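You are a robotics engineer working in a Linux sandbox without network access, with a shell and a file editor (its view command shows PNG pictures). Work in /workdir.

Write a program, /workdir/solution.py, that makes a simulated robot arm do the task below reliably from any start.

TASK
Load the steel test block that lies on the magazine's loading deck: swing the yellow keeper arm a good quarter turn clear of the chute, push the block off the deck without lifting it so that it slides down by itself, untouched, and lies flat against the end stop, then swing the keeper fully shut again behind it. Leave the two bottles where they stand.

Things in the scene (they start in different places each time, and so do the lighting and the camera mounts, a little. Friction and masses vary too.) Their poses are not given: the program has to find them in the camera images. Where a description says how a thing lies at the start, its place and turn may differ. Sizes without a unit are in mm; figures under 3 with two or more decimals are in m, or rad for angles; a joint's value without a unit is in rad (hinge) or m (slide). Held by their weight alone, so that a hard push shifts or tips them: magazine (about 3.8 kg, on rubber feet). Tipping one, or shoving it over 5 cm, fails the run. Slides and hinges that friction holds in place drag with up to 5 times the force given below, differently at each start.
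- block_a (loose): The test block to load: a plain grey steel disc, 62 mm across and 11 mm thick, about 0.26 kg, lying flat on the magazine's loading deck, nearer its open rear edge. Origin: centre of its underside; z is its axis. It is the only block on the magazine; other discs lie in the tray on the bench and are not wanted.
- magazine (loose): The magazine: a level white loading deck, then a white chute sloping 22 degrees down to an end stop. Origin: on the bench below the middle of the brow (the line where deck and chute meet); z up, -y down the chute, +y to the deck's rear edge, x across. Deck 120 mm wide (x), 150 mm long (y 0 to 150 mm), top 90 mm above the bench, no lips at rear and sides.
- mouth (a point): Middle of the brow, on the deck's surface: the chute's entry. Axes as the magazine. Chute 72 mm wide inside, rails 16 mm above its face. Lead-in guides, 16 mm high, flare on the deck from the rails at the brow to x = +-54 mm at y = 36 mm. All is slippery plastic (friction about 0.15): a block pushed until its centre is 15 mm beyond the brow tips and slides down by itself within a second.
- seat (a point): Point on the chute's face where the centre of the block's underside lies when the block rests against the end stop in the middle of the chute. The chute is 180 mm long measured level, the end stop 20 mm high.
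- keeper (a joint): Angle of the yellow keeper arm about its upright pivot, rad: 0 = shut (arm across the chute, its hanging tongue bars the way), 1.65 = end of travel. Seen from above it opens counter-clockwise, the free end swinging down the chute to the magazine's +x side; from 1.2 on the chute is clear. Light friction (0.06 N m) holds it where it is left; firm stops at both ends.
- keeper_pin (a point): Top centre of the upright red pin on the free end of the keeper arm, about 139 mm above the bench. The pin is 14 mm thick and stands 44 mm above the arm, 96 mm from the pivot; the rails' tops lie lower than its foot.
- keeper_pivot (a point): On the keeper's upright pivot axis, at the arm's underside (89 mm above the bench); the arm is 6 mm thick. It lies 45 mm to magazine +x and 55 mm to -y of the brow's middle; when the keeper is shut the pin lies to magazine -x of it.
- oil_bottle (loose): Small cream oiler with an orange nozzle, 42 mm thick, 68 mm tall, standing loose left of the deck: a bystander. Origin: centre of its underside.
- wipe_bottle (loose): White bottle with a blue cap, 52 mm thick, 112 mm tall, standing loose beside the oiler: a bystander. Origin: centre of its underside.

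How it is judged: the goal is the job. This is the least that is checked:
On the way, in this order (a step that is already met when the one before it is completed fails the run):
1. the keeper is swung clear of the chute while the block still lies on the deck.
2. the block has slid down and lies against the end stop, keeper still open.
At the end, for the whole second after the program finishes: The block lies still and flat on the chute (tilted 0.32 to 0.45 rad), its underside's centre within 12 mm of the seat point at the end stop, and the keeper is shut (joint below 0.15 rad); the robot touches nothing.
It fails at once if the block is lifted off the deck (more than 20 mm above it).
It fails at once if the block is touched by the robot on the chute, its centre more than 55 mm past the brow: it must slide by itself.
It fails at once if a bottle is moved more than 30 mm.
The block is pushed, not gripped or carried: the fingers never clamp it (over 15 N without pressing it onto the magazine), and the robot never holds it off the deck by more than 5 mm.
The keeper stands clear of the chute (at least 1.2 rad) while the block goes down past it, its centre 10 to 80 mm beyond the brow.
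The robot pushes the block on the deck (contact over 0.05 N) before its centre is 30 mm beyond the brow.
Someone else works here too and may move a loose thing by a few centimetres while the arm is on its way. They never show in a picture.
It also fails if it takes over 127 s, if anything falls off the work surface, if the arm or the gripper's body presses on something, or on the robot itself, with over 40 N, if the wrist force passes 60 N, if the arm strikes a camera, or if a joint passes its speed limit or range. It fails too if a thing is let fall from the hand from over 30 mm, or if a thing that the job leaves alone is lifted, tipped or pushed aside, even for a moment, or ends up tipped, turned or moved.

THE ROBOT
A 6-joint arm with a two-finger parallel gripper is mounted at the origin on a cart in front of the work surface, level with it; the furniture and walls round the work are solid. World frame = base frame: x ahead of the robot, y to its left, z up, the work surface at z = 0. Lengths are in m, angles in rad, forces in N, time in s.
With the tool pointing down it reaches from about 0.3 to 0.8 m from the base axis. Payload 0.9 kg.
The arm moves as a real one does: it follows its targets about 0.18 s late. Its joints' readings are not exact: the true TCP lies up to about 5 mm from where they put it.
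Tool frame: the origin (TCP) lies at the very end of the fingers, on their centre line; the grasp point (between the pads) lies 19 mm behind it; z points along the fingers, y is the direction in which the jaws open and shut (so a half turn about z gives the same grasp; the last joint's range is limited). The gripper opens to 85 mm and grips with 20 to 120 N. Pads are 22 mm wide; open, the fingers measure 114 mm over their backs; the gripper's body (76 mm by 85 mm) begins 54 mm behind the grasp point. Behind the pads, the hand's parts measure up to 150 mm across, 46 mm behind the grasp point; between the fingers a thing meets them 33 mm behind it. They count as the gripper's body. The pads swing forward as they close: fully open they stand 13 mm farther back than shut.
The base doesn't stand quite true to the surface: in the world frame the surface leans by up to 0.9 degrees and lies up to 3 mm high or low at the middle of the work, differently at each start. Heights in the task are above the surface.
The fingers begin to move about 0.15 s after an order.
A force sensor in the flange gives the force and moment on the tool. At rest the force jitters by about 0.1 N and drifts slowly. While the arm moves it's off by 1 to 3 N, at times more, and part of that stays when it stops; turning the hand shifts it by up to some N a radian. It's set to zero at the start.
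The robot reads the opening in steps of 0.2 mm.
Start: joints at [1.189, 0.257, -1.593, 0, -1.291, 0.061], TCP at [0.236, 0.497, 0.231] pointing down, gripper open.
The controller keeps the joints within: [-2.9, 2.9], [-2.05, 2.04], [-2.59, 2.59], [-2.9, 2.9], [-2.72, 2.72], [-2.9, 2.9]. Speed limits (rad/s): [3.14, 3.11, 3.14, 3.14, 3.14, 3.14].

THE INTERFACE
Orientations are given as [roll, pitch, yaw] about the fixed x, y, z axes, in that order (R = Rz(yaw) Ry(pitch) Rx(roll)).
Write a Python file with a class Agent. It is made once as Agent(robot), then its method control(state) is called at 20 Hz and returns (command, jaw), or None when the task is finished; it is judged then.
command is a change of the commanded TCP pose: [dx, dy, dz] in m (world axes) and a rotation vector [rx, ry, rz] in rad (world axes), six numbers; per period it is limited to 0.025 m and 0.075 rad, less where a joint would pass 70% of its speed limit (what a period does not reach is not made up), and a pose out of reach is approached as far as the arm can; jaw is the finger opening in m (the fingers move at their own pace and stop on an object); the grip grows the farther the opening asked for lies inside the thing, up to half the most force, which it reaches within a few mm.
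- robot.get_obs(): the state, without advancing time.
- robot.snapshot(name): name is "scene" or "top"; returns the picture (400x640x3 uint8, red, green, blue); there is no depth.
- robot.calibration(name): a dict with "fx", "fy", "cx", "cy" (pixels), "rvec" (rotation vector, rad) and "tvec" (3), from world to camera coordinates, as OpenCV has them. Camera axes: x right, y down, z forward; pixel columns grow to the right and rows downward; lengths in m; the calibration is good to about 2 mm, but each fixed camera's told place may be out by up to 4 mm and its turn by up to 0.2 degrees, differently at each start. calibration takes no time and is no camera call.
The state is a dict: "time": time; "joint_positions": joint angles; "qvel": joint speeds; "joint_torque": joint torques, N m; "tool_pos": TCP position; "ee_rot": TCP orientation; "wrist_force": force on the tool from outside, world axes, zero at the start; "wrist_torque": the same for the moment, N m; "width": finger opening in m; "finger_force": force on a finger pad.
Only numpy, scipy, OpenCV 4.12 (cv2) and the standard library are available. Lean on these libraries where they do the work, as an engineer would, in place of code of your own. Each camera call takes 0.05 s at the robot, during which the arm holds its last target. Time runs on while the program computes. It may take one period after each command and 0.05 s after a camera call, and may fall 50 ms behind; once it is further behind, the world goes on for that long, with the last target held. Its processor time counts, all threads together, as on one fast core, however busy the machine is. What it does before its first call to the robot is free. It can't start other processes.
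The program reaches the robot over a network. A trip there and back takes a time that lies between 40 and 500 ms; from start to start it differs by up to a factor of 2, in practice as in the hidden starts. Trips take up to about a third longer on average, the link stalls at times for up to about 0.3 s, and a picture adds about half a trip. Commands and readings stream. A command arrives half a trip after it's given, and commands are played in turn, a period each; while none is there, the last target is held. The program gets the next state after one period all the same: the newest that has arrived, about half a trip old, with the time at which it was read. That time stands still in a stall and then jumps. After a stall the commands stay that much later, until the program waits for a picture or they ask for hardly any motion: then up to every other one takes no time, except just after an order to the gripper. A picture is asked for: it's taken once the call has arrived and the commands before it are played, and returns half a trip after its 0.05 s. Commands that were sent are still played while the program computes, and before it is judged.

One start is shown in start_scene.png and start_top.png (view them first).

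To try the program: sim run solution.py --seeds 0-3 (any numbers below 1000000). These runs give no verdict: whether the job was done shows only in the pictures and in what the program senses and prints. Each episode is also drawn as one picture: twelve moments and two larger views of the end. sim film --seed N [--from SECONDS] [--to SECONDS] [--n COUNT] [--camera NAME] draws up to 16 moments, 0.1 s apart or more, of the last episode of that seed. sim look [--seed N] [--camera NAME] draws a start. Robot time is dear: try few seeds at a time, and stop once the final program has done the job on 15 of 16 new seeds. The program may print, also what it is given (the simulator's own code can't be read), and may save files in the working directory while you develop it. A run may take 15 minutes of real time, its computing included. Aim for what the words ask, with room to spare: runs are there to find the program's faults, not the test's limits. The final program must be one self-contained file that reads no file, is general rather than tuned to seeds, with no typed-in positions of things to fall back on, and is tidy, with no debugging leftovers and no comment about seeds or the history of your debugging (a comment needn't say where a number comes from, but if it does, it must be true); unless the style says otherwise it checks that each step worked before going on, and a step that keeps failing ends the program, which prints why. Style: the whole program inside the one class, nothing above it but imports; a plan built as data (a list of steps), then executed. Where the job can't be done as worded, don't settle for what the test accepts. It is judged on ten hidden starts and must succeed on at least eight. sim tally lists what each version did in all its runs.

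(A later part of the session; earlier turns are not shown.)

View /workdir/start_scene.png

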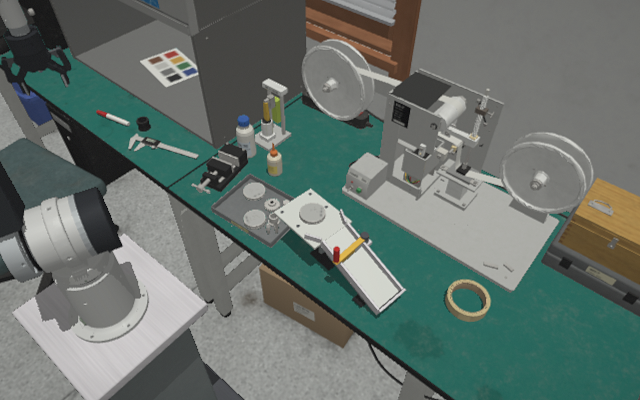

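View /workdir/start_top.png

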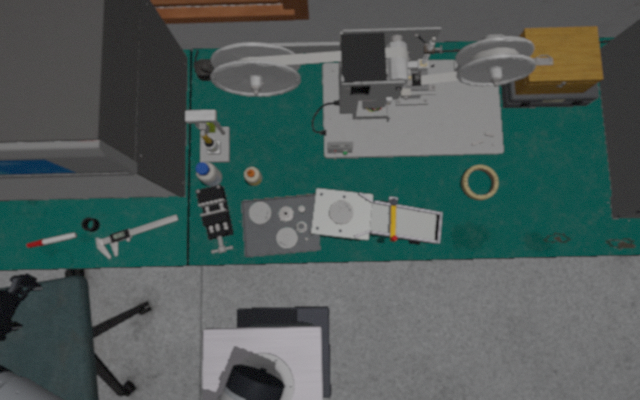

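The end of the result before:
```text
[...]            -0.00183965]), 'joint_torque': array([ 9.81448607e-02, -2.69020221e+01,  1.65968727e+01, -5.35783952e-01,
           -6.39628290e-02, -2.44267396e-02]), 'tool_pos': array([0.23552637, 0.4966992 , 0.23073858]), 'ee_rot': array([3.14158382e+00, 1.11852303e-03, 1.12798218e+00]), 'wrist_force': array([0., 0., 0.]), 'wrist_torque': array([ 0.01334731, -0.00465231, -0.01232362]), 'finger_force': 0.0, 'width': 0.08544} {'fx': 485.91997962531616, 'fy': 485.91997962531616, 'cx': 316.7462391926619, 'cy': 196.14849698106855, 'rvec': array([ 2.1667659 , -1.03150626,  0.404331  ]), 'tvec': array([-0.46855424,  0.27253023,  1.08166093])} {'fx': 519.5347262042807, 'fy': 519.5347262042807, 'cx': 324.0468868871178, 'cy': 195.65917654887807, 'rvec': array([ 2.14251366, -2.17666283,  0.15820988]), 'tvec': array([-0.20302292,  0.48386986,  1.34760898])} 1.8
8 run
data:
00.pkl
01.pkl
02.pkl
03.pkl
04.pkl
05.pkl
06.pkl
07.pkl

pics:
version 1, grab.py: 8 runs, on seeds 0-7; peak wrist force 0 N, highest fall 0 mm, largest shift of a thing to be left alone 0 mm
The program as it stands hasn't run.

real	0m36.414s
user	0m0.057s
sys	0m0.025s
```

```bash
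cd /workdir; cat > v.py <<'E'
import pickle,cv2,numpy as np
T=[];S=[]
for k in range(8):
    d=pickle.load(open('data/%02d.pkl'%k,'rb'))
    T.append(cv2.resize(d['top'][0][140:280,230:490,::-1],None,fx=3,fy=3,interpolation=cv2.INTER_CUBIC))
    S.append(cv2.resize(d['scene'][0][160:330,210:470,::-1],None,fx=3,fy=3,interpolation=cv2.INTER_CUBIC))
    print(np.std(d['top'][0].astype(float)-d['top'][1]),np.std(d['scene'][0].astype(float)-d['scene'][1]))
    for n in ('ctop','cscene'):
        R=cv2.Rodrigues(d[n]['rvec'])[0];print(n,-R.T@d[n]['tvec'])
g=lambda L:np.vstack([np.hstack(L[i:i+2]) for i in range(0,8,2)])
cv2.imwrite('t.png',g(T));cv2.imwrite('s.png',g(S))
E
python3 v.py
```

View /workdir/t.png

View /workdir/s.png

```text
2.439852609511999 0.8930276671553604
ctop [ 0.28768803 -0.20398739  1.43118695]
cscene [-0.11697374 -0.73852909  0.96749218]
2.456247603690262 0.8814053990250772
ctop [ 0.32442079 -0.18136252  1.4076884 ]
cscene [-0.08298981 -0.70790883  0.97675739]
2.314157752275176 0.8814593745646904
ctop [ 0.3050654  -0.18285615  1.41145541]
cscene [-0.11013299 -0.73456744  0.96307533]
2.3775870943261994 0.903662183595928
ctop [ 0.28572846 -0.19579155  1.42253671]
cscene [-0.11998385 -0.72139509  0.965911  ]
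2.4506396219572446 0.911550012092199
ctop [ 0.28292074 -0.20193427  1.43177584]
cscene [-0.10417045 -0.71252621  0.95948579]
2.414257435031339 0.8604972042826681
ctop [ 0.30652007 -0.20643897  1.43644626]
cscene [-0.08249259 -0.70291432  0.99757031]
2.362722994713097 0.9151288987680402
ctop [ 0.32110952 -0.18030271  1.40766127]
cscene [-0.09003433 -0.70314829  0.99864835]
2.6171439187084533 0.9451775472202281
ctop [ 0.29891632 -0.18961396  1.4021747 ]
cscene [-0.13051553 -0.73316634  0.95354024]
```

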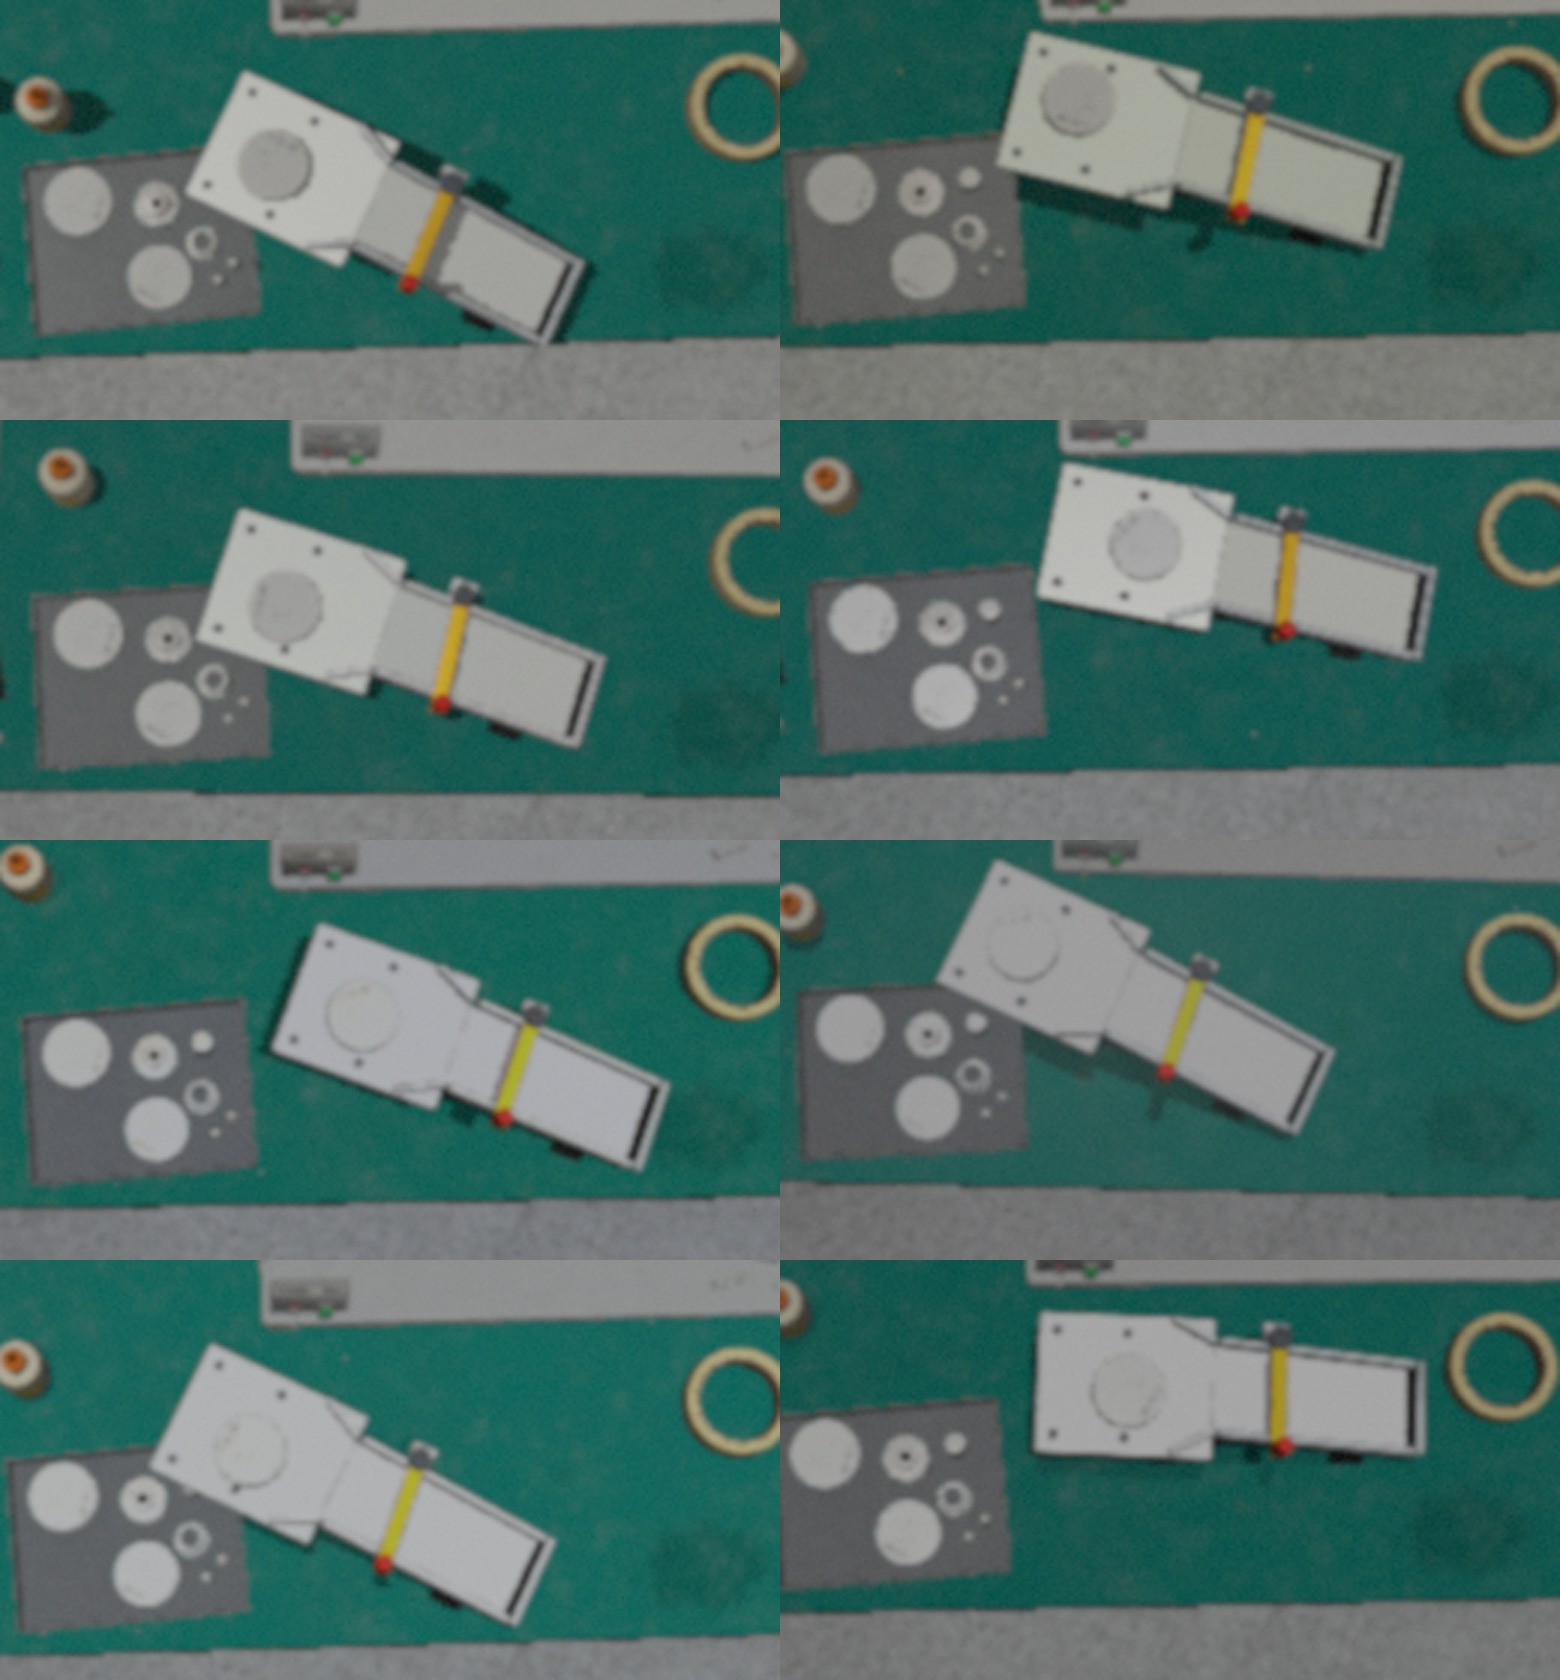

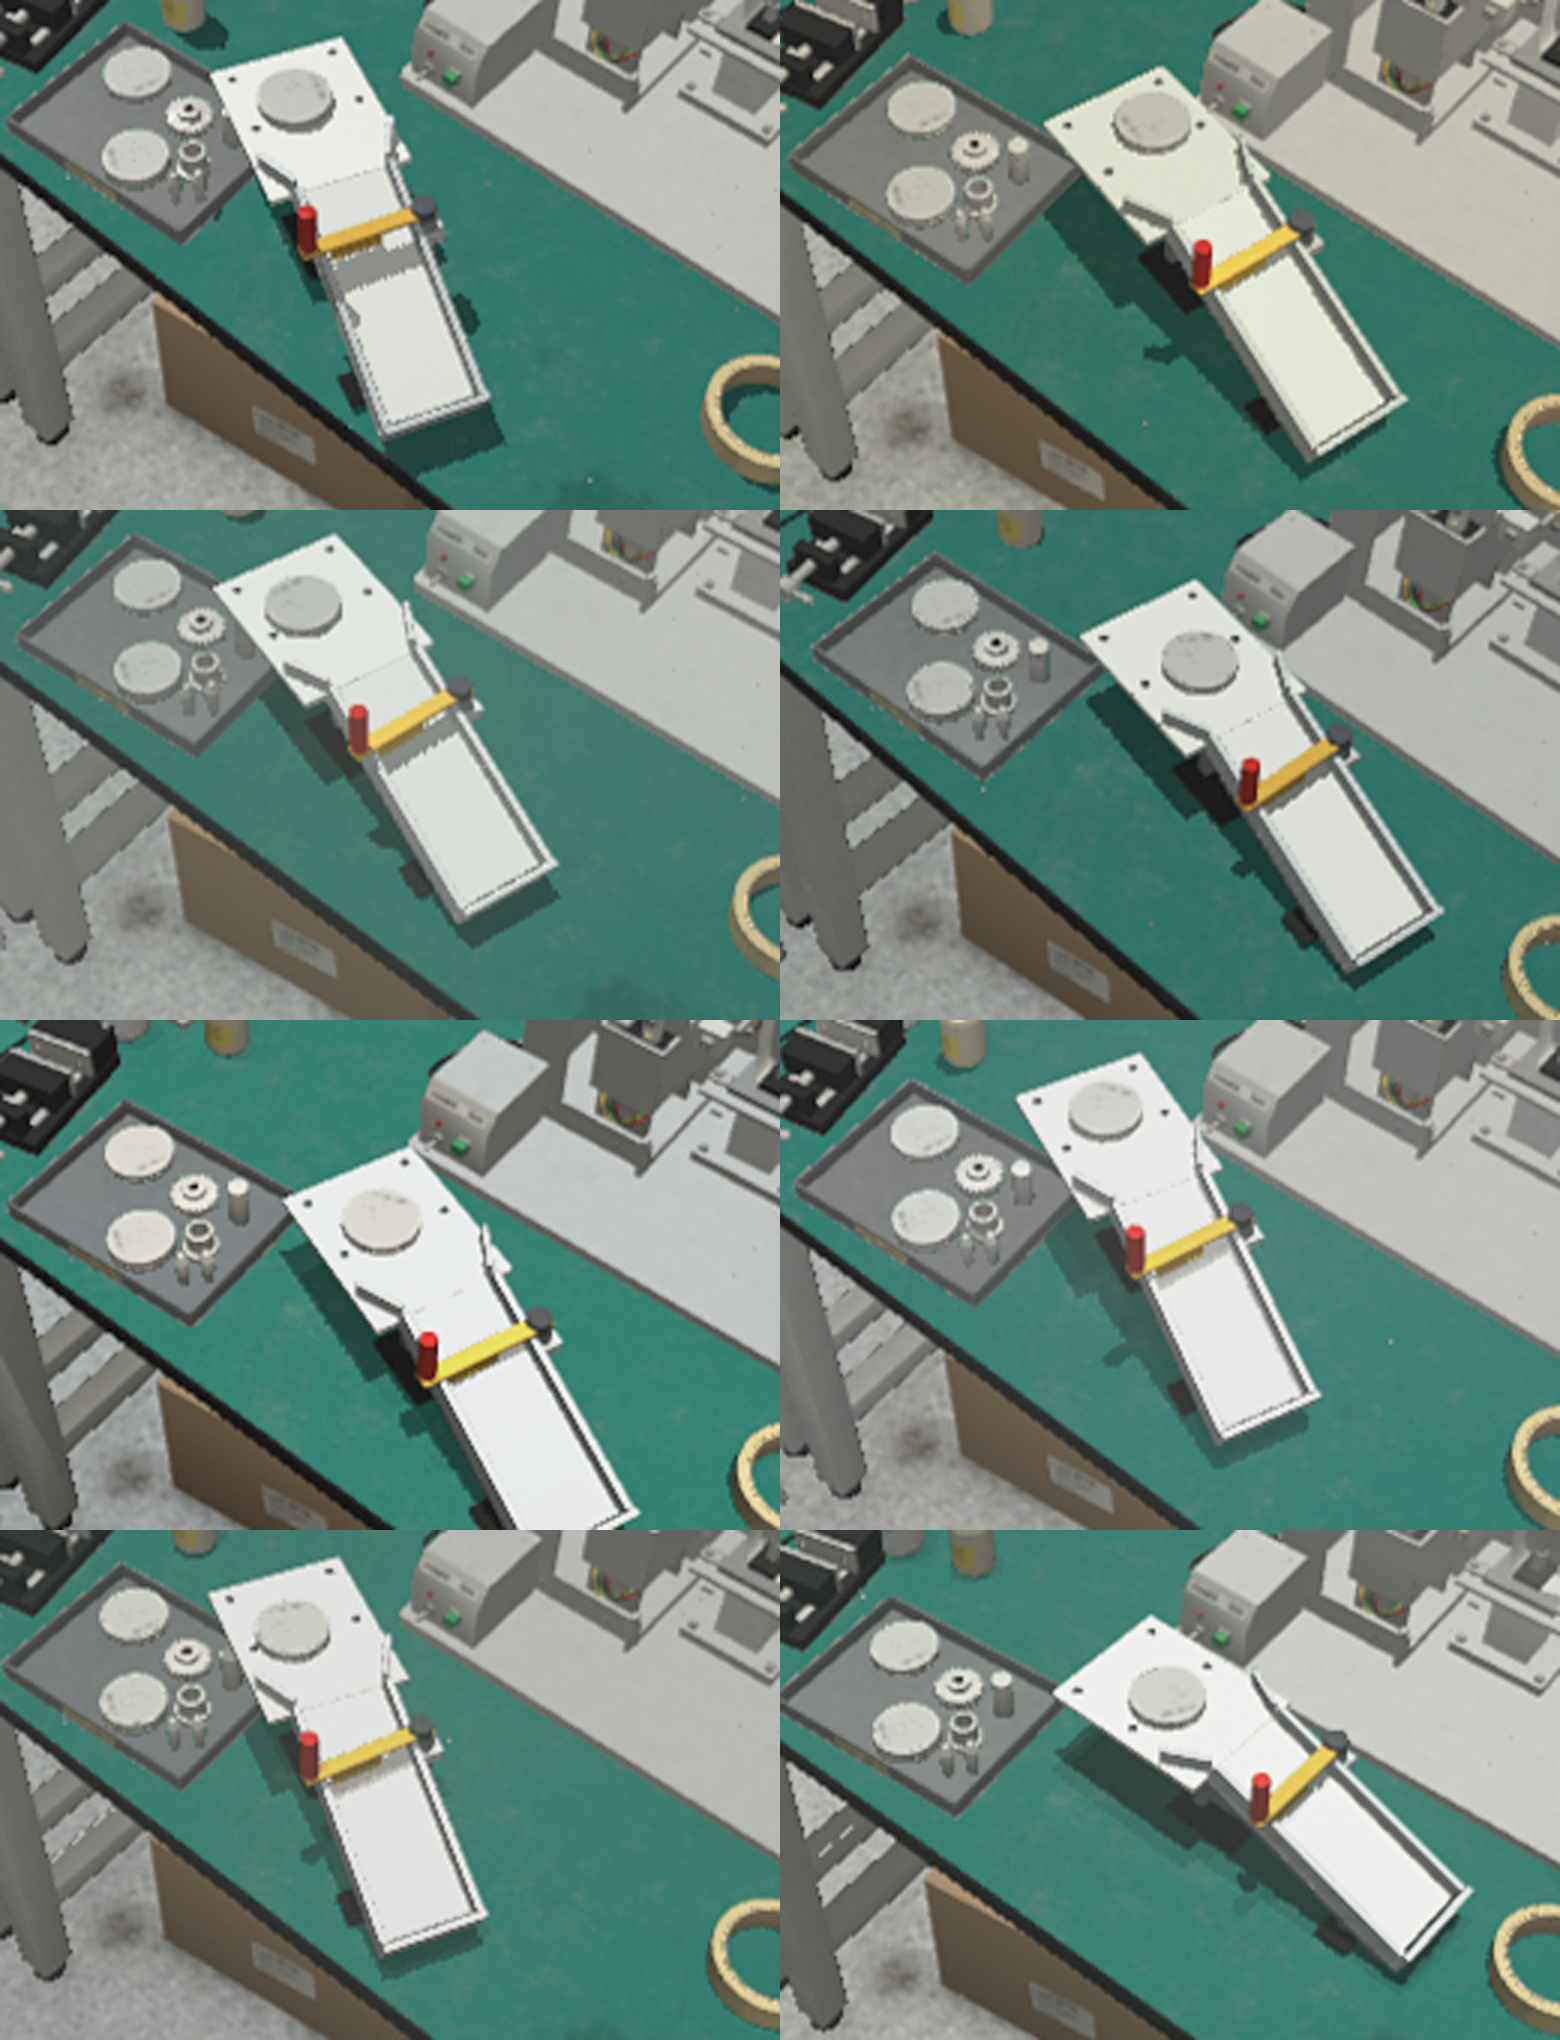

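```bash
cd /workdir; cat > m.py <<'E'
import pickle,cv2,numpy as np
from scipy.ndimage import map_coordinates as mc
from scipy.optimize import minimize
def proj(c,P):
    R=cv2.Rodrigues(c['rvec'])[0];Q=P@R.T+c['tvec']
    return np.stack([c['fx']*Q[...,0]/Q[...,2]+c['cx'],c['fy']*Q[...,1]/Q[...,2]+c['cy']],-1)
def back(c,uv,z):
    R=cv2.Rodrigues(c['rvec'])[0];o=-R.T@c['tvec'];d=R.T@np.array([(uv[0]-c['cx'])/c['fx'],(uv[1]-c['cy'])/c['fy'],1]);return o+d*(z-o[2])/d[2]
def W(p,P):
    c,s=np.cos(p[2]),np.sin(p[2]);return P@np.array([[c,s,0],[-s,c,0],[0,0,1]])+[p[0],p[1],0]
P=[];N=[]
for a,b,n in [((-.06,.04),(-.06,.145),(-1,0)),((.06,.04),(.06,.145),(1,0)),((-.055,.15),(.055,.15),(0,1))]:
    for t in np.linspace(0,1,25):P.append([*(np.array(a)*(1-t)+np.array(b)*t),.09]);N.append([*n,0])
P=np.array(P);N=np.array(N)
acc={}
for k in range(8):
    d=pickle.load(open('data/%02d.pkl'%k,'rb'))
    h=cv2.cvtColor(d['top'][0],cv2.COLOR_RGB2HSV)
    m=((h[...,0]>15)&(h[...,0]<38)&(h[...,1]>150)&(h[...,2]>110)).astype('u1');m[:150]=0
    n,l,st,ce=cv2.connectedComponentsWithStats(m);i=1+st[1:,4].argmax();ys,xs=np.nonzero(l==i)
    Q=np.array([back(d['ctop'],u,.095)[:2] for u in zip(xs,ys)]);v=np.linalg.svd(Q-Q.mean(0))[2][0];v*=np.sign(v[0])
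    yaw=np.arctan2(v[1],v[0])-.04;p=np.r_[Q.mean(0)+.055*np.array([-v[1],v[0]]),yaw]
    for cam in('top','scene'):
        I=np.mean(d[cam],0);c=d['c'+cam]
        for sg,e in((2.5,.006),(1,.003),(.6,.002)):
            G=cv2.GaussianBlur(I.min(2),(0,0),sg)
            f=lambda q:-(mc(G,proj(c,W(q*[1,1,10],P-e*N))[:,::-1].T,order=1)-mc(G,proj(c,W(q*[1,1,10],P+e*N))[:,::-1].T,order=1)).mean()
            x=p/[1,1,10];p=minimize(f,x,method='Nelder-Mead',options=dict(initial_simplex=np.vstack([x,x+np.eye(3)*e]),xatol=1e-5)).x*[1,1,10]
        print(k,cam,p.round(4))
        X,Y=np.meshgrid(np.arange(-.09,.09,.00025),np.arange(.17,-.21,-.00025))
        for nm,Z in(('a',.09+np.minimum(Y,0)*np.tan(np.radians(22))),('b',.09+np.where(Y<0,Y*np.tan(np.radians(22))+.016/np.cos(np.radians(22)),0))):
            uv=proj(c,W(p,np.stack([X,Y,Z],-1))).astype('f4')
            acc.setdefault(cam+nm,[]).append(cv2.remap(I.astype('f4'),uv[...,0],uv[...,1],cv2.INTER_CUBIC))
o=np.hstack([np.mean(acc[k],0) for k in('topb','sceneb','scenea')])[...,::-1].clip(0,255).astype('u1').copy()
for j in range(3):
  for x in range(-80,81,20):cv2.line(o,(j*720+360+x*4,0),(j*720+360+x*4,20),(0,0,255));cv2.putText(o,str(x),(j*720+350+x*4,35),0,.4,(0,255,255))
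for y in range(-200,161,20):cv2.line(o,(0,680-y*4),(20,680-y*4),(0,0,255));cv2.putText(o,str(y),(22,684-y*4),0,.4,(0,255,255))
cv2.imwrite('r.png',o)
d=pickle.load(open('data/00.pkl','rb'))
for nm,uv,z in[('cab',(185,197),0),('edge',(300,262),0),('mach',(330,155),0),('wipe',(212,178),0)]:print(nm,back(d['ctop'],uv,z))
E
python3 m.py
```

View /workdir/r.png

```text
0 top [ 0.4462 -0.2603 -0.4749]
0 scene [ 0.4393 -0.2598 -0.4663]
1 top [ 0.4884 -0.2949 -0.2654]
1 scene [ 0.4901 -0.302  -0.2677]
2 top [ 0.4642 -0.2596 -0.3109]
2 scene [ 0.4604 -0.2593 -0.3109]
3 top [ 0.4973 -0.3197 -0.2077]
3 scene [ 0.4934 -0.3206 -0.2115]
4 top [ 0.4524 -0.339  -0.3741]
4 scene [ 0.4525 -0.3425 -0.3674]
5 top [ 0.4923 -0.2444 -0.421 ]
5 scene [ 0.4935 -0.2418 -0.4169]
6 top [ 0.4579 -0.2401 -0.4821]
6 scene [ 0.459  -0.2416 -0.4657]
7 top [ 0.5055 -0.3365 -0.0562]
7 scene [ 0.4994 -0.3399 -0.0638]
cab [0.50041157 0.20275248 0.        ]
edge [ 0.31088816 -0.1147592   0.        ]
mach [ 0.60703472 -0.20588137  0.        ]
wipe [0.55192337 0.12713525 0.        ]
```

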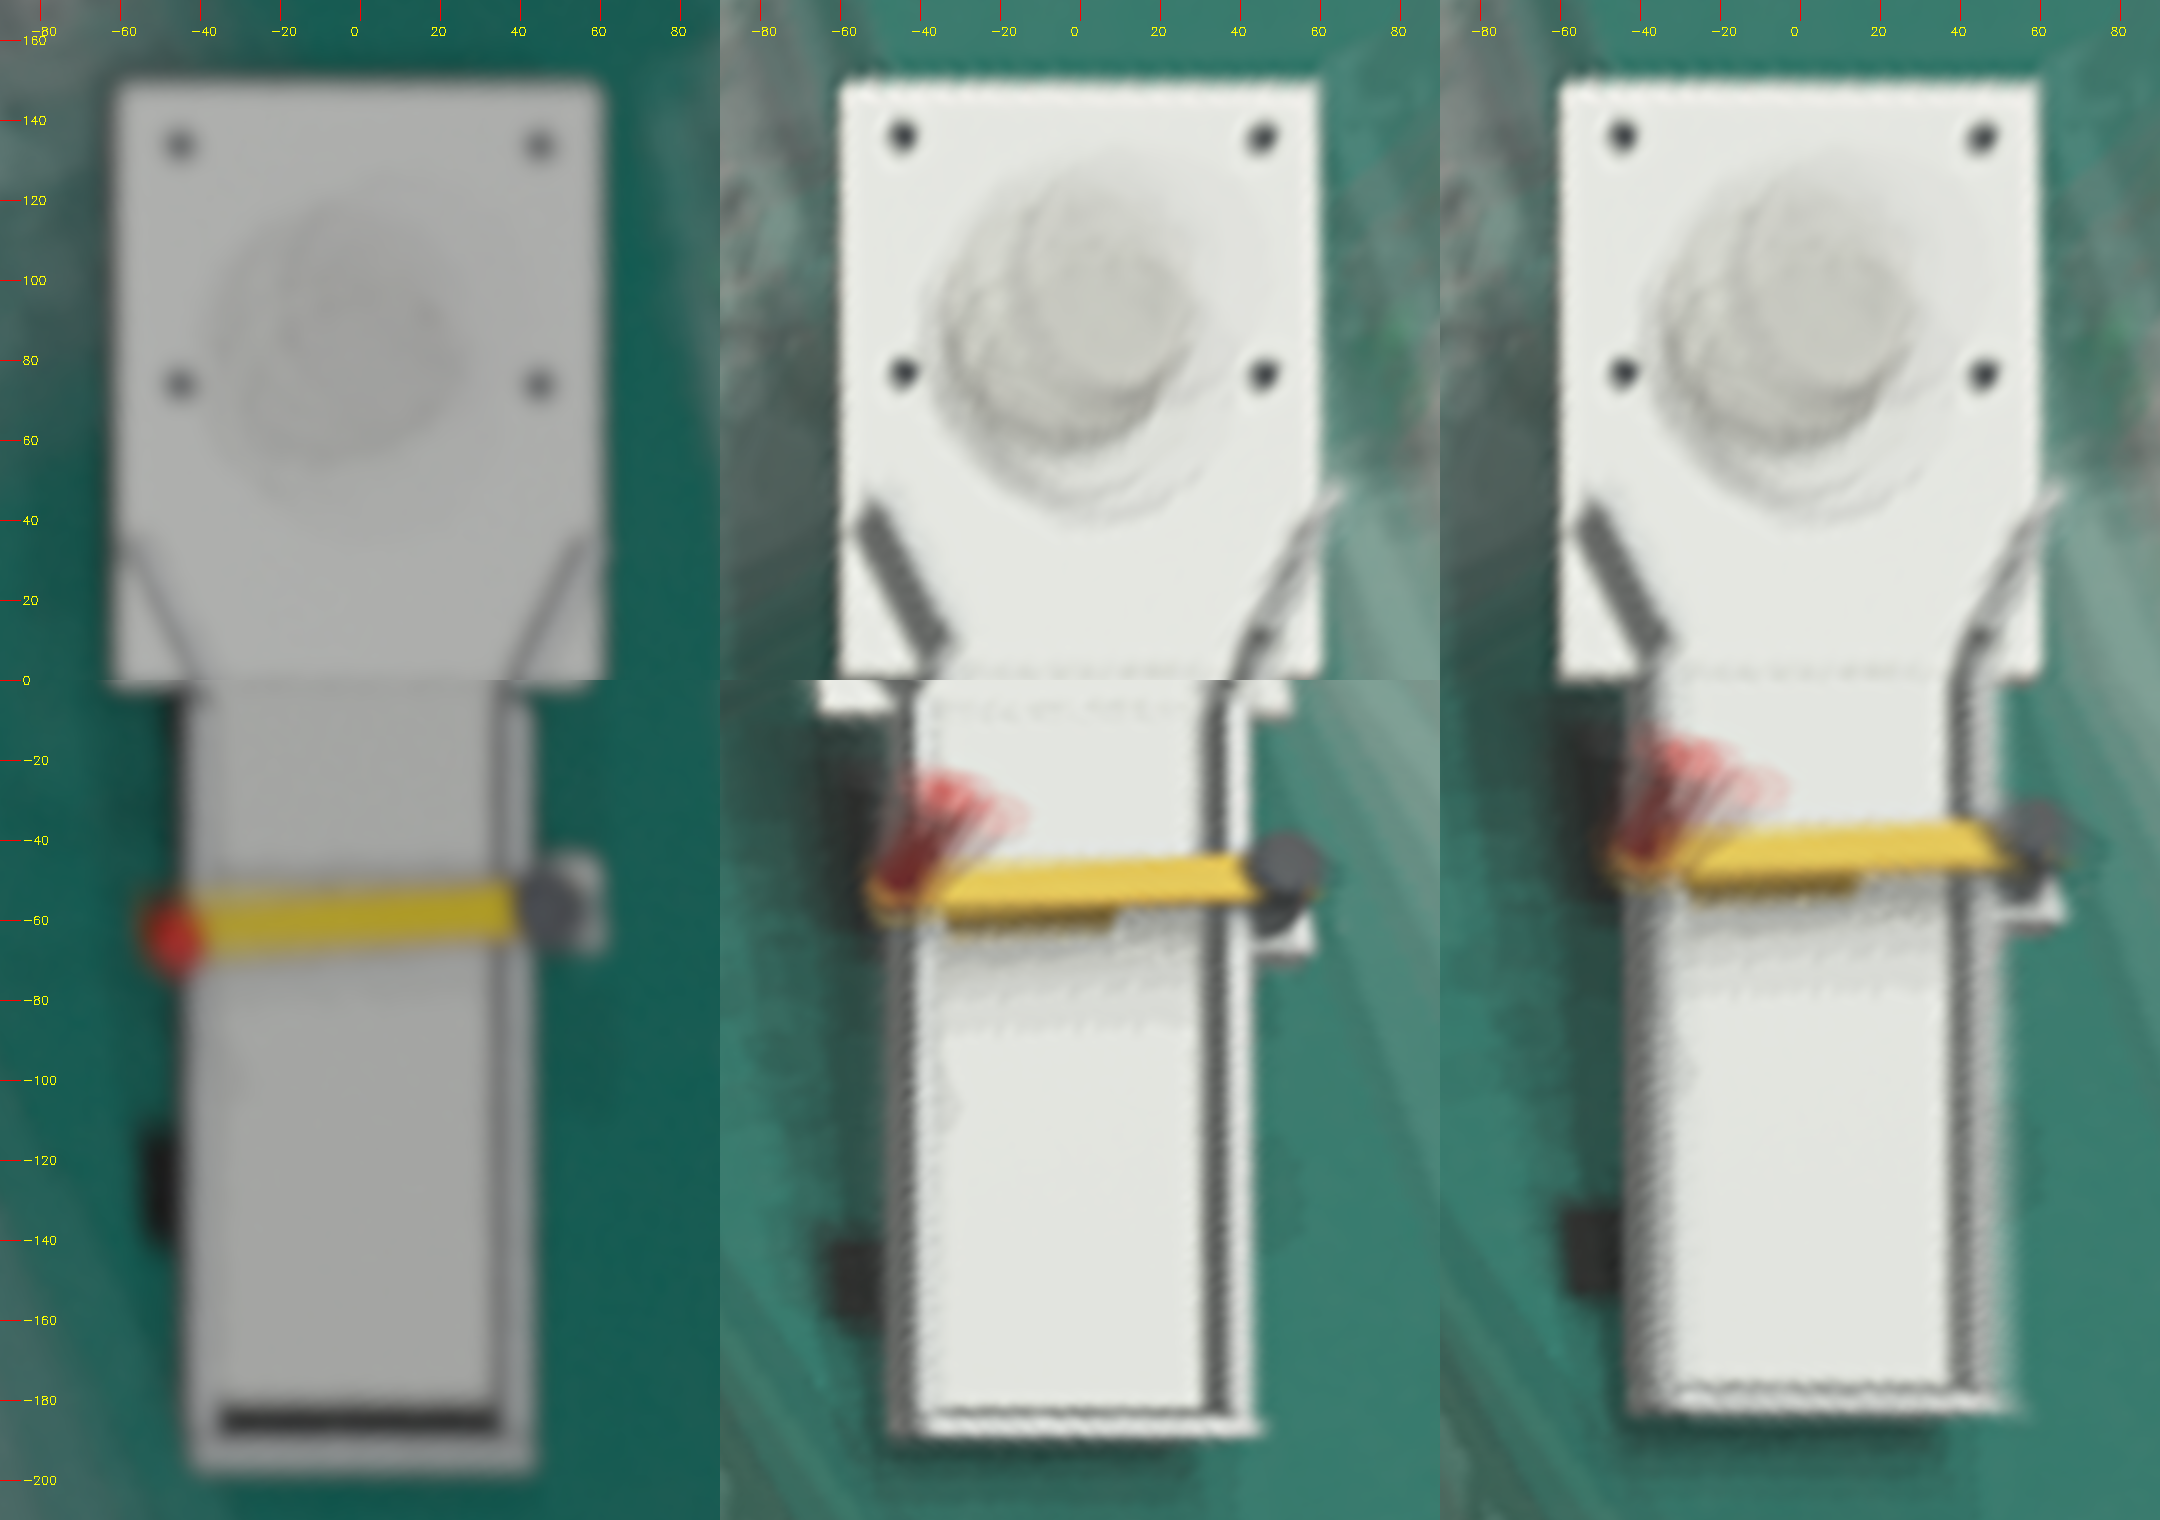

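```bash
cd /workdir; cat > solution.py <<'E'
import cv2
import numpy as np
from scipy.optimize import minimize


class Agent:
    """Opens the keeper, pushes the block over the brow and shuts the keeper.

    Points are in the magazine's frame unless they are called world. A magazine
    pose is (x, y, yaw) in the world. Motions are generators that yield one
    command a period.
    """

    class Fault(Exception):
        """An attempt at a step went wrong."""

    DT = 0.05
    TRIES = 3

    # Magazine, keeper and block.
    DECK_Z = 0.090
    SLOPE = np.radians(22)
    PIVOT = np.array([0.045, -0.055])
    ARM_LENGTH = 0.096
    ARM_TOP = 0.095
    PIN_RADIUS = 0.007
    PIN_TOP = 0.139
    BLOCK_RADIUS = 0.031
    BLOCK_HEIGHT = 0.011
    SEAT_Y = -0.180 + BLOCK_RADIUS * np.cos(SLOPE)

    # How the hand works.
    TRAVEL_Z = 0.185
    PAD_HALF_WIDTH = 0.011
    CAGE_JAW = 0.044        # the pin stands loose between the pads
    CAGE_Z = 0.113
    PUSH_JAW = 0.026        # two fingertips steer the disc like a fork
    PUSH_GAP = 0.004        # fingertips above the deck
    PUSH_END_Y = -0.024
    OPEN_ANGLE = 1.60

    def __init__(self, robot):
        self.robot = robot
        self.cameras = {name: self._camera(robot.calibration(name)) for name in ("scene", "top")}
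        self.state = None
        self.target = None      # commanded world x, y, z and yaw of the TCP
        self.jaw = self.CAGE_JAW
        self.image = None       # latest scene picture
        self.seen = None        # magazine pose as the scene camera has it
        self.bias = np.zeros(3)  # from that pose to the pose the hand works with
        self.keeper = None
        self.deck_touch = None  # commanded height at which the fingertips meet the deck

        plan = [
            {"name": "find the magazine", "do": self._survey, "check": self._check_block_on_deck},
            {"name": "open the keeper", "do": self._open_keeper, "check": self._check_keeper_open},
            {"name": "feel the deck's height", "do": self._feel_deck, "check": self._check_ready_to_push},
            {"name": "push the block over the brow", "do": self._push_block, "check": self._check_block_seated},
            {"name": "shut the keeper", "do": self._shut_keeper, "check": self._check_loaded},
        ]
        self.run = self._execute(plan)

    def control(self, state):
        self.state = state
        if self.target is None:
            self.target = np.append(state["tool_pos"], state["ee_rot"][2])
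        command = next(self.run, None)
        return None if command is None else (command, self.jaw)

    def _execute(self, plan):
        for step in plan:
            for attempt in range(1, self.TRIES + 1):
                try:
                    yield from step["do"]()
                    yield from self._rise()
                    yield from self._look()
                    step["check"]()
                    print(f"{self.state['time']:5.1f} s  done: {step['name']}")
                    break
                except self.Fault as fault:
                    print(f"{self.state['time']:5.1f} s  try {attempt} to {step['name']}: {fault}")
                    yield from self._rise()
            else:
                print(f"Stopped: could not {step['name']}.")
                return
        print("The block is loaded and the keeper is shut.")

    # ------------------------------------------------------------------ steps

    def _survey(self):
        """Finds the magazine with both cameras while the arm hides nothing."""
        yield from self._wait(0.1)
        top = self.robot.snapshot("top")
        fits = [self._fit_magazine("top", top, guess) for guess in self._keeper_guesses(top)]
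        pose, quality = max(fits, key=lambda fit: fit[1], default=(None, 0.0))
        self._require(quality > 0.5, "no magazine in the top picture")
        self.seen = pose
        yield from self._look()
        mismatch = pose - self.seen
        self._require(np.hypot(*mismatch[:2]) < 0.018, "the cameras disagree on the magazine's place")
        self.bias = 0.6 * mismatch

    def _open_keeper(self):
        yield from self._cage_pin()
        yield from self._swing(self.keeper, self.OPEN_ANGLE - 0.17, +1)
        yield from self._sight_along_swing(self.OPEN_ANGLE - 0.17)
        yield from self._swing(self.keeper, self.OPEN_ANGLE, +1, speed=0.01)
        yield from self._move(self._pin_pose(self.OPEN_ANGLE, self.CAGE_Z), 0.04)

    def _shut_keeper(self):
        yield from self._cage_pin()
        yield from self._swing(self.keeper, 0.17, -1)
        yield from self._sight_along_swing(0.17)
        yield from self._swing(self.keeper, 0.04, -1, speed=0.015)
        yield from self._creep(self._pin_pose(-0.03, self.CAGE_Z, -1), 5.0)
        yield from self._move(self._pin_pose(0.0, self.CAGE_Z), 0.04)

    def _feel_deck(self):
        """Touches the deck behind the block, or before it if there is no room behind."""
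        def spot():
            y = self._block_on_deck()[1]
            clear = self.BLOCK_RADIUS + self.PAD_HALF_WIDTH + 0.014
            return self._hand_pose([0.0, y + clear if y < 0.085 else y - clear], self.DECK_Z + 0.030, np.pi / 2)

        self.jaw = self.PUSH_JAW
        yield from self._hover(spot)
        yield from self._move(self._at_height(self.DECK_Z + 0.012), 0.03, limit=8.0)
        self.deck_touch = yield from self._creep(self._at_height(self.DECK_Z - 0.018), 3.0)
        self._require(self.deck_touch is not None, "the fingers found no deck")
        self.deck_touch = self.deck_touch[2]

    def _push_block(self):
        self.jaw = self.PUSH_JAW
        height = self.deck_touch + self.PUSH_GAP
        yield from self._hover(lambda: self._push_path(self.deck_touch + 0.025)[0])
        self._check_keeper_open()
        path = self._push_path(height)
        yield from self._move(path[0], 0.015, limit=6.0)
        yield from self._follow(path, 0.025, limit=10.0)
        yield from self._wait(1.0)

    # ----------------------------------------------------------------- checks

    def _require(self, condition, why):
        if not condition:
            raise self.Fault(why)

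    def _check_block_on_deck(self):
        self._block_on_deck()

    def _check_keeper_open(self):
        self._require(self.keeper > 1.5, f"the keeper is only open {self.keeper:.2f} rad")

    def _check_ready_to_push(self):
        self._require(abs(self.deck_touch - self.DECK_Z) < 0.016, "what the fingers met is not the deck")
        self._check_keeper_open()

    def _check_block_seated(self):
        centre, quality = self._find_block((-0.008, 0.008), (self.SEAT_Y - 0.010, -0.035))
        self._require(quality > 0.5, "the block is not on the chute")
        self._require(abs(centre[1] - self.SEAT_Y) < 0.008, "the block is short of the end stop")

    def _check_loaded(self):
        self._require(self.keeper < 0.05, f"the keeper is still open {self.keeper:.2f} rad")
        self._check_block_seated()

    # ------------------------------------------------------- keeper and block

    def _pin_pose(self, angle, z, sense=0):
        """Hand pose astride the pin; with sense +1 or -1 a pad bears on it, opening or shutting."""
        radial = -np.array([np.cos(angle), np.sin(angle)])
        tangent = np.array([-radial[1], radial[0]])
        play = self.CAGE_JAW / 2 - self.PIN_RADIUS
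        return self._hand_pose(self.PIVOT + self.ARM_LENGTH * radial + sense * play * tangent, z, angle)

    def _cage_pin(self):
        self.jaw = self.CAGE_JAW
        yield from self._hover(lambda: self._pin_pose(self.keeper, self.PIN_TOP + 0.018))
        yield from self._move(self._pin_pose(self.keeper, self.CAGE_Z), 0.02, limit=6.0)

    def _swing(self, start, end, sense, speed=0.04):
        if sense * (end - start) > 0:
            arc = [self._pin_pose(angle, self.CAGE_Z, sense) for angle in np.linspace(start, end, 30)]
            yield from self._follow(arc, speed, limit=12.0)

    def _sight_along_swing(self, angle):
        """Shifts the bias by how far the pin is seen from where the pad should have put it."""
        yield from self._look()
        miss = self.ARM_LENGTH * (angle - self.keeper)
        self._require(abs(miss) < 0.014, "the keeper did not follow the hand")
        heading = self.seen[2] + angle
        self.bias[:2] += miss * np.array([np.sin(heading), -np.cos(heading)])

    def _push_path(self, z):
        """Hand poses that steer the block onto the chute's centre line and over the brow."""
        start = self._block_on_deck()
        t = np.linspace(0, 1, 25)[:, None]
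        bend = np.array([0.0, min(0.4 * start[1], start[1] - 1.5 * abs(start[0]))])
        end = np.array([0.0, self.PUSH_END_Y])
        bend[1] = max(bend[1], 0.0) if start[1] > 0.02 else (start[1] + end[1]) / 2
        centres = (1 - t) ** 2 * start + 2 * t * (1 - t) * bend + t ** 2 * end
        backs = (1 - t) * (start - bend) + t * (bend - end)
        backs /= np.linalg.norm(backs, axis=1, keepdims=True)
        reach = np.sqrt(self.BLOCK_RADIUS ** 2 - (self.PUSH_JAW / 2) ** 2) + self.PAD_HALF_WIDTH
        points = np.vstack([start + (reach + 0.015) * backs[0], centres + reach * backs])
        backs = np.vstack([backs[0], backs])
        return [self._hand_pose(p, z, np.arctan2(b[1], b[0])) for p, b in zip(points, backs)]

    # ----------------------------------------------------------------- motion

    def _hand_pose(self, point, z, yaw):
        pose = self.seen + self.bias
        return np.append(self._to_world(pose, np.append(point, z)), pose[2] + yaw)

    def _at_height(self, z):
        return np.array([*self.target[:2], z, self.target[3]])

    def _command(self, pose):
        step = pose - self.target
        self.target = np.array(pose)
        return np.array([*step[:3], 0.0, 0.0, step[3]])

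    def _wait(self, seconds):
        for _ in range(round(seconds / self.DT)):
            yield np.zeros(6)

    def _settle(self):
        """Waits until the readings show the arm at rest at its target."""
        for _ in range(50):
            yield np.zeros(6)
            near = np.linalg.norm(self.state["tool_pos"] - self.target[:3]) < 0.002
            if near and np.abs(self.state["qvel"]).max() < 0.012:
                return

    def _follow(self, poses, speed, limit=25.0):
        """Runs through the poses; a change of force over the limit sends the hand back and is a fault."""
        path = np.vstack([self.target, poses])
        steps = np.diff(path, axis=0)
        spans = np.maximum(np.linalg.norm(steps[:, :3], axis=1) / speed, np.abs(steps[:, 3]) / 0.9)
        clock = np.append(0.0, np.cumsum(spans + 1e-9))
        ramp = np.hanning(int(4 + 40 * speed))
        rate = np.convolve(np.ones(int(clock[-1] / self.DT) + 1), ramp)
        rest = self.state["wrist_force"]
        for t in np.cumsum(rate) / rate.sum() * clock[-1]:
            yield self._command(np.array([np.interp(t, clock, axis) for axis in path.T]))
            force = np.linalg.norm(self.state["wrist_force"] - rest)
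            if force > limit:
                yield from self._give_way()
                raise self.Fault(f"the hand met {force:.0f} N")
        yield from self._settle()

    def _move(self, pose, speed, limit=25.0):
        yield from self._follow([pose], speed, limit)

    def _give_way(self):
        """Takes the target back to where the hand was last read."""
        pose = np.append(self.state["tool_pos"], self.target[3])
        for between in np.linspace(self.target, pose, 2 + int(np.linalg.norm(pose - self.target) / 0.01))[1:]:
            yield self._command(between)

    def _creep(self, pose, threshold):
        """Inches towards the pose; returns where the hand met resistance, or None."""
        rest = self.state["wrist_force"]
        start = self.target
        way = pose[:3] - start[:3]
        length = np.linalg.norm(way)
        way /= length
        done, waited = 0.0, 0.0
        while waited < 1.2:
            if (rest - self.state["wrist_force"]) @ way > threshold:
                touch = np.array(self.state["tool_pos"])
                yield from self._give_way()
                return touch
            lead = done - (self.state["tool_pos"] - start[:3]) @ way
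            step = np.clip(min(length - done, 0.003 - lead), 0.0, 0.004 * self.DT)
            waited = 0.0 if step > 1e-5 else waited + self.DT
            done += step
            yield self._command(start + (pose - start) * done / length)
        return None

    def _rise(self):
        if self.target[2] < self.TRAVEL_Z:
            yield from self._move(self._at_height(self.TRAVEL_Z), 0.10, limit=np.inf)

    def _travel(self, pose):
        """Goes round the base, above the things on the bench, and comes down to the pose."""
        def polar(p):
            return [np.hypot(p[0], p[1]), np.arctan2(p[1], p[0]), max(p[2], self.TRAVEL_Z), p[3]]

        radius, bearing, z, yaw = np.linspace(polar(self.target), polar(pose), 20).T
        radius -= 0.06 * abs(bearing[-1] - bearing[0]) * np.sin(np.linspace(0, np.pi, 20))
        yield from self._move_through(np.column_stack([radius * np.cos(bearing), radius * np.sin(bearing), z, yaw]))
        yield from self._move(pose, 0.07)

    def _move_through(self, poses):
        yield from self._follow(poses, 0.25)

    def _hover(self, where):
        """Goes to the pose that where() gives, until a fresh picture confirms it: things may get moved."""
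        yield from self._look()
        for _ in range(4):
            yield from self._travel(where())
            yield from self._look()
            if np.linalg.norm(where()[:3] - self.target[:3]) < 0.005:
                return
            yield from self._rise()
        raise self.Fault("things keep moving")

    # ----------------------------------------------------------------- vision

    @staticmethod
    def _camera(calibration):
        """The 3 x 4 projection matrix."""
        c = calibration
        inner = np.array([[c["fx"], 0, c["cx"]], [0, c["fy"], c["cy"]], [0, 0, 1]])
        rotation = cv2.Rodrigues(np.asarray(c["rvec"], float))[0]
        return inner @ np.column_stack([rotation, c["tvec"]])

    @staticmethod
    def _to_world(pose, points):
        x, y, yaw = np.moveaxis(pose, -1, 0)
        px, py, pz = np.moveaxis(points, -1, 0)
        c, s = np.cos(yaw), np.sin(yaw)
        return np.stack(np.broadcast_arrays(x + c * px - s * py, y + s * px + c * py, pz), -1)

    def _sample(self, camera, image, pose, points):
        """Values of a float image at a table (rows x columns x 3) of magazine points."""
        world = self._to_world(pose, points).astype(np.float32)
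        pixels = cv2.perspectiveTransform(world, self.cameras[camera])
        return cv2.remap(image, pixels, None, cv2.INTER_LINEAR, borderMode=cv2.BORDER_REPLICATE)

    def _unproject(self, camera, pixels, z):
        p = self.cameras[camera]
        plane = np.column_stack([p[:, 0], p[:, 1], p[:, 2] * z + p[:, 3]])
        return cv2.perspectiveTransform(np.array(pixels, float).reshape(1, -1, 2), np.linalg.inv(plane))[0]

    @staticmethod
    def _keeper_colours(image):
        """How yellow and how red each pixel is, from 0 to 1."""
        r, g, b = cv2.split(image.astype(np.float32))
        yellow = (np.minimum(r, g) - b) / (r + 20)
        red = (r - np.maximum(g, b)) / (r + 20)
        return np.clip(2 * yellow - 0.2, 0, 1), np.clip(2 * red - 0.4, 0, 1)

    def _look(self):
        """Updates the magazine's pose and the keeper's angle from the scene camera."""
        yield np.zeros(6)
        self.image = self.robot.snapshot("scene")
        pose, quality = self._fit_magazine("scene", self.image, self.seen)
        self._require(quality > 0.45, "the magazine is not to be seen")
        self.seen = pose
        self.keeper = self._find_keeper()
        yield from self._wait(0.1)

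    def _keeper_guesses(self, top):
        """Rough magazine poses: one for each yellow bar that has a red spot at one end."""
        yellow, red = self._keeper_colours(top)
        pins = cv2.connectedComponentsWithStats((red > 0.4).astype(np.uint8))[3][1:]
        count, labels = cv2.connectedComponents((yellow > 0.5).astype(np.uint8))
        if not len(pins):
            return
        pins = self._unproject("top", pins, self.PIN_TOP)
        for label in np.flatnonzero(np.bincount(labels.ravel(), minlength=count) > 40)[1:]:
            bar = self._unproject("top", np.argwhere(labels == label)[:, ::-1], self.ARM_TOP).mean(axis=0)
            for pin in pins[np.abs(np.linalg.norm(pins - bar, axis=1) - self.ARM_LENGTH / 2) < 0.02]:
                yaw = np.arctan2(*(bar - pin)[::-1])
                shut_pin = np.append(self.PIVOT - [self.ARM_LENGTH, 0], 0)
                yield np.append(pin - self._to_world(np.array([0, 0, yaw]), shut_pin)[:2], yaw)

    def _outline(self, margin):
        """Pairs of points, light and dark, a margin either side of the magazine's edges."""
        def rail(x, y):
            return x, y, self.DECK_Z + y * np.tan(self.SLOPE) + 0.016 / np.cos(self.SLOPE)

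        z = self.DECK_Z
        edges = [((-0.054, 0.150, z), (0.054, 0.150, z), (0, 1, 0), 16),
                 ((-0.036, -0.191, 0.035), (0.036, -0.191, 0.035), (0, -1, 0), 12)]
        for side in (-1, 1):
            edges += [((side * 0.060, 0.045, z), (side * 0.060, 0.144, z), (side, 0, 0), 14),
                      ((side * 0.050, 0.0, z), (side * 0.057, 0.0, z), (0, -1, 0), 3),
                      (rail(side * 0.042, -0.075), rail(side * 0.042, -0.180), (side, 0, 0), 14)]
        light, dark = [], []
        for a, b, outward, count in edges:
            line = np.linspace(a, b, count)
            light.append(line - margin * np.array(outward))
            dark.append(line + margin * np.array(outward))
        around = np.array([[1, 0, 0], [-1, 0, 0], [0, 1, 0], [0, -1, 0]])
        for screw in [(x, y, z) for x in (-0.045, 0.045) for y in (0.075, 0.135)]:
            light.append(screw + 0.007 * around)
            dark.append(screw + 0.0 * around)
        return np.vstack(light), np.vstack(dark)

    def _fit_magazine(self, camera, image, guess):
        """Fits the white outline near a guessed pose. Returns the pose and a quality from 0 to 1."""
        white = image.min(axis=2).astype(np.float32)

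        def scorer(blur, margin):
            smooth = cv2.GaussianBlur(white, (0, 0), blur)
            points = np.stack(self._outline(margin)).reshape(1, -1, 3)

            def score(poses):
                values = self._sample(camera, smooth, poses.reshape(-1, 1, 3), points)
                light, dark = np.split(values, 2, axis=1)
                return np.tanh(3 * (light - dark) / (light + dark + 40)).mean(axis=1)
            return score

        shifts = np.linspace(-0.06, 0.06, 21)
        grid = guess + np.stack(np.meshgrid(shifts, shifts, np.linspace(-0.24, 0.24, 11)), -1).reshape(-1, 3)
        pose = grid[scorer(1.5, 0.007)(grid).argmax()]
        for blur, margin in ((1.2, 0.005), (0.7, 0.003)):
            score = scorer(blur, margin)
            simplex = np.vstack([pose, pose + np.diag([margin, margin, 6 * margin])])
            fit = minimize(lambda p: -score(p)[0], pose, method="Nelder-Mead",
                           options={"initial_simplex": simplex, "xatol": 1e-4, "fatol": 1e-3})
            pose = fit.x
        return pose, scorer(0.7, 0.005)(pose)[0]

    def _find_keeper(self):
        """The angle at which the arm's top looks yellow and the pin looks red."""
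        angles = np.arange(-0.2, 1.85, 0.005)

        def along(radii, heights):
            radii, heights = np.broadcast_arrays(radii, heights)
            x, y = -np.outer(np.cos(angles), radii), -np.outer(np.sin(angles), radii)
            return np.stack(np.broadcast_arrays(x + self.PIVOT[0], y + self.PIVOT[1], heights), -1)

        yellow, red = self._keeper_colours(self.image)
        yellow *= self.image[..., 0] / np.float32(255)
        arm = self._sample("scene", yellow, self.seen, along(np.linspace(0.025, 0.085, 25), self.ARM_TOP))
        pin = self._sample("scene", red, self.seen, along(self.ARM_LENGTH, np.linspace(0.10, self.PIN_TOP, 12)))
        score = arm.mean(axis=1) + pin.mean(axis=1)
        self._require(score.max() > 0.12, "the keeper is not to be seen")
        return np.average(angles, weights=np.clip(score - 0.6 * score.max(), 0, None))

    def _find_block(self, x_range, y_range):
        """Searches the deck or the chute for the disc's rims. Returns its centre and a quality from 0 to 1."""
        turn = np.linspace(0, 2 * np.pi, 40, endpoint=False)
        ring = np.column_stack([np.cos(turn), np.sin(turn), 0 * turn])
        eye = -np.linalg.solve(self.cameras["scene"][:, :3], self.cameras["scene"][:, 3])[:2] - self.seen[:2]
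        near = np.cos(turn + self.seen[2] - np.arctan2(eye[1], eye[0])) > 0.3
        outward = np.vstack([ring, ring[near]])
        rims = self.BLOCK_RADIUS * outward
        rims[:len(ring), 2] = self.BLOCK_HEIGHT

        x, y = (axis.ravel() for axis in np.meshgrid(np.arange(*x_range, 0.0015), np.arange(*y_range, 0.0015)))
        tilt = self.SLOPE if np.mean(y_range) < 0 else 0.0
        rotation = cv2.Rodrigues(np.array([tilt, 0.0, 0.0]))[0]
        centres = np.column_stack([x, y, self.DECK_Z + y * np.tan(tilt)])
        image = self.image.astype(np.float32)
        inside, outside = (self._sample("scene", image, self.seen, centres[:, None] + (rims + d * outward) @ rotation.T)
                           for d in (-0.0025, 0.0025))
        contrast = np.linalg.norm(inside - outside, axis=2) / (inside + outside + 20).mean(axis=2)
        score = np.tanh(contrast / 0.06).mean(axis=1)
        return centres[score.argmax(), :2], score.max()

    def _block_on_deck(self):
        centre, quality = self._find_block((-0.050, 0.050), (-0.010, 0.145))
        self._require(quality > 0.5, "no block on the deck")
        return centre
E
cat > off.py <<'E'
import pickle,cv2,numpy as np,time,glob
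from solution import Agent
class R:
    def __init__(s,d):s.d=d
    def calibration(s,n):return s.d['c'+n]
    def snapshot(s,n):return s.d[n][0]
for k in range(8):
    d=pickle.load(open('data/%02d.pkl'%k,'rb'));a=Agent(R(d));t=time.time()
    F=[a._fit_magazine('top',d['top'][0],g) for g in a._keeper_guesses(d['top'][0])]
    list(a._survey())
    print(k,[round(float(f[1]),2) for f in F],a.seen.round(4),(a.bias/.6).round(4),'q%.2f'%a._fit_magazine('scene',a.image,a.seen)[1],'k%.3f'%a.keeper,a._find_block((-.05,.05),(-.01,.145)),a._find_block((-0.008, 0.008), (a.SEAT_Y - 0.010, -0.035)),round(time.time()-t,2))
E
python3 off.py
```

```text
0 [0.72] [ 0.4389 -0.2598 -0.4721] [ 0.0062 -0.0029 -0.0015] q0.79 k0.016 (array([-0.008,  0.089]), np.float32(0.96626574)) (array([-0.0005   , -0.1567573]), np.float32(0.6390742)) 4.64
1 [0.73] [ 0.4921 -0.3016 -0.2587] [-0.0047  0.0036 -0.0057] q0.77 k-0.001 (array([0.0085, 0.095 ]), np.float32(0.945762)) (array([-0.0035   , -0.1612573]), np.float32(0.7198235)) 0.7
2 [0.71] [ 0.4608 -0.2605 -0.3067] [ 0.0023 -0.002  -0.0058] q0.72 k0.045 (array([-0.011,  0.086]), np.float32(0.9786746)) (array([-0.0035   , -0.0427573]), np.float32(0.65079784)) 1.62
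3 [0.75] [ 0.4953 -0.32   -0.2026] [ 0.0014 -0.0024 -0.0073] q0.80 k0.052 (array([0.001 , 0.0665]), np.float32(0.98410314)) (array([ 0.007    , -0.0352573]), np.float32(0.7340279)) 0.67
4 [0.78] [ 0.4533 -0.3421 -0.3642] [-0.0016  0.0006 -0.0068] q0.83 k-0.017 (array([-0.005 ,  0.0845]), np.float32(0.89506197)) (array([-0.008    , -0.1612573]), np.float32(0.6399287)) 0.61
5 [0.65] [ 0.4941 -0.2419 -0.4148] [-0.003  -0.0055 -0.0051] q0.77 k0.060 (array([-0.0005,  0.0935]), np.float32(0.92755824)) (array([-0.0005   , -0.0367573]), np.float32(0.6836686)) 0.63
6 [0.7] [ 0.4596 -0.2407 -0.4684] [-0.003  -0.0024 -0.0129] q0.78 k0.046 (array([-0.011,  0.077]), np.float32(0.93761975)) (array([-0.008    , -0.0382573]), np.float32(0.6772603)) 1.73
7 [0.77] [ 0.5009 -0.34   -0.0568] [0.0045 0.0002 0.0013] q0.76 k-0.008 (array([-0.008,  0.074]), np.float32(0.9508915)) (array([-0.005    , -0.1612573]), np.float32(0.6781111)) 0.69
```

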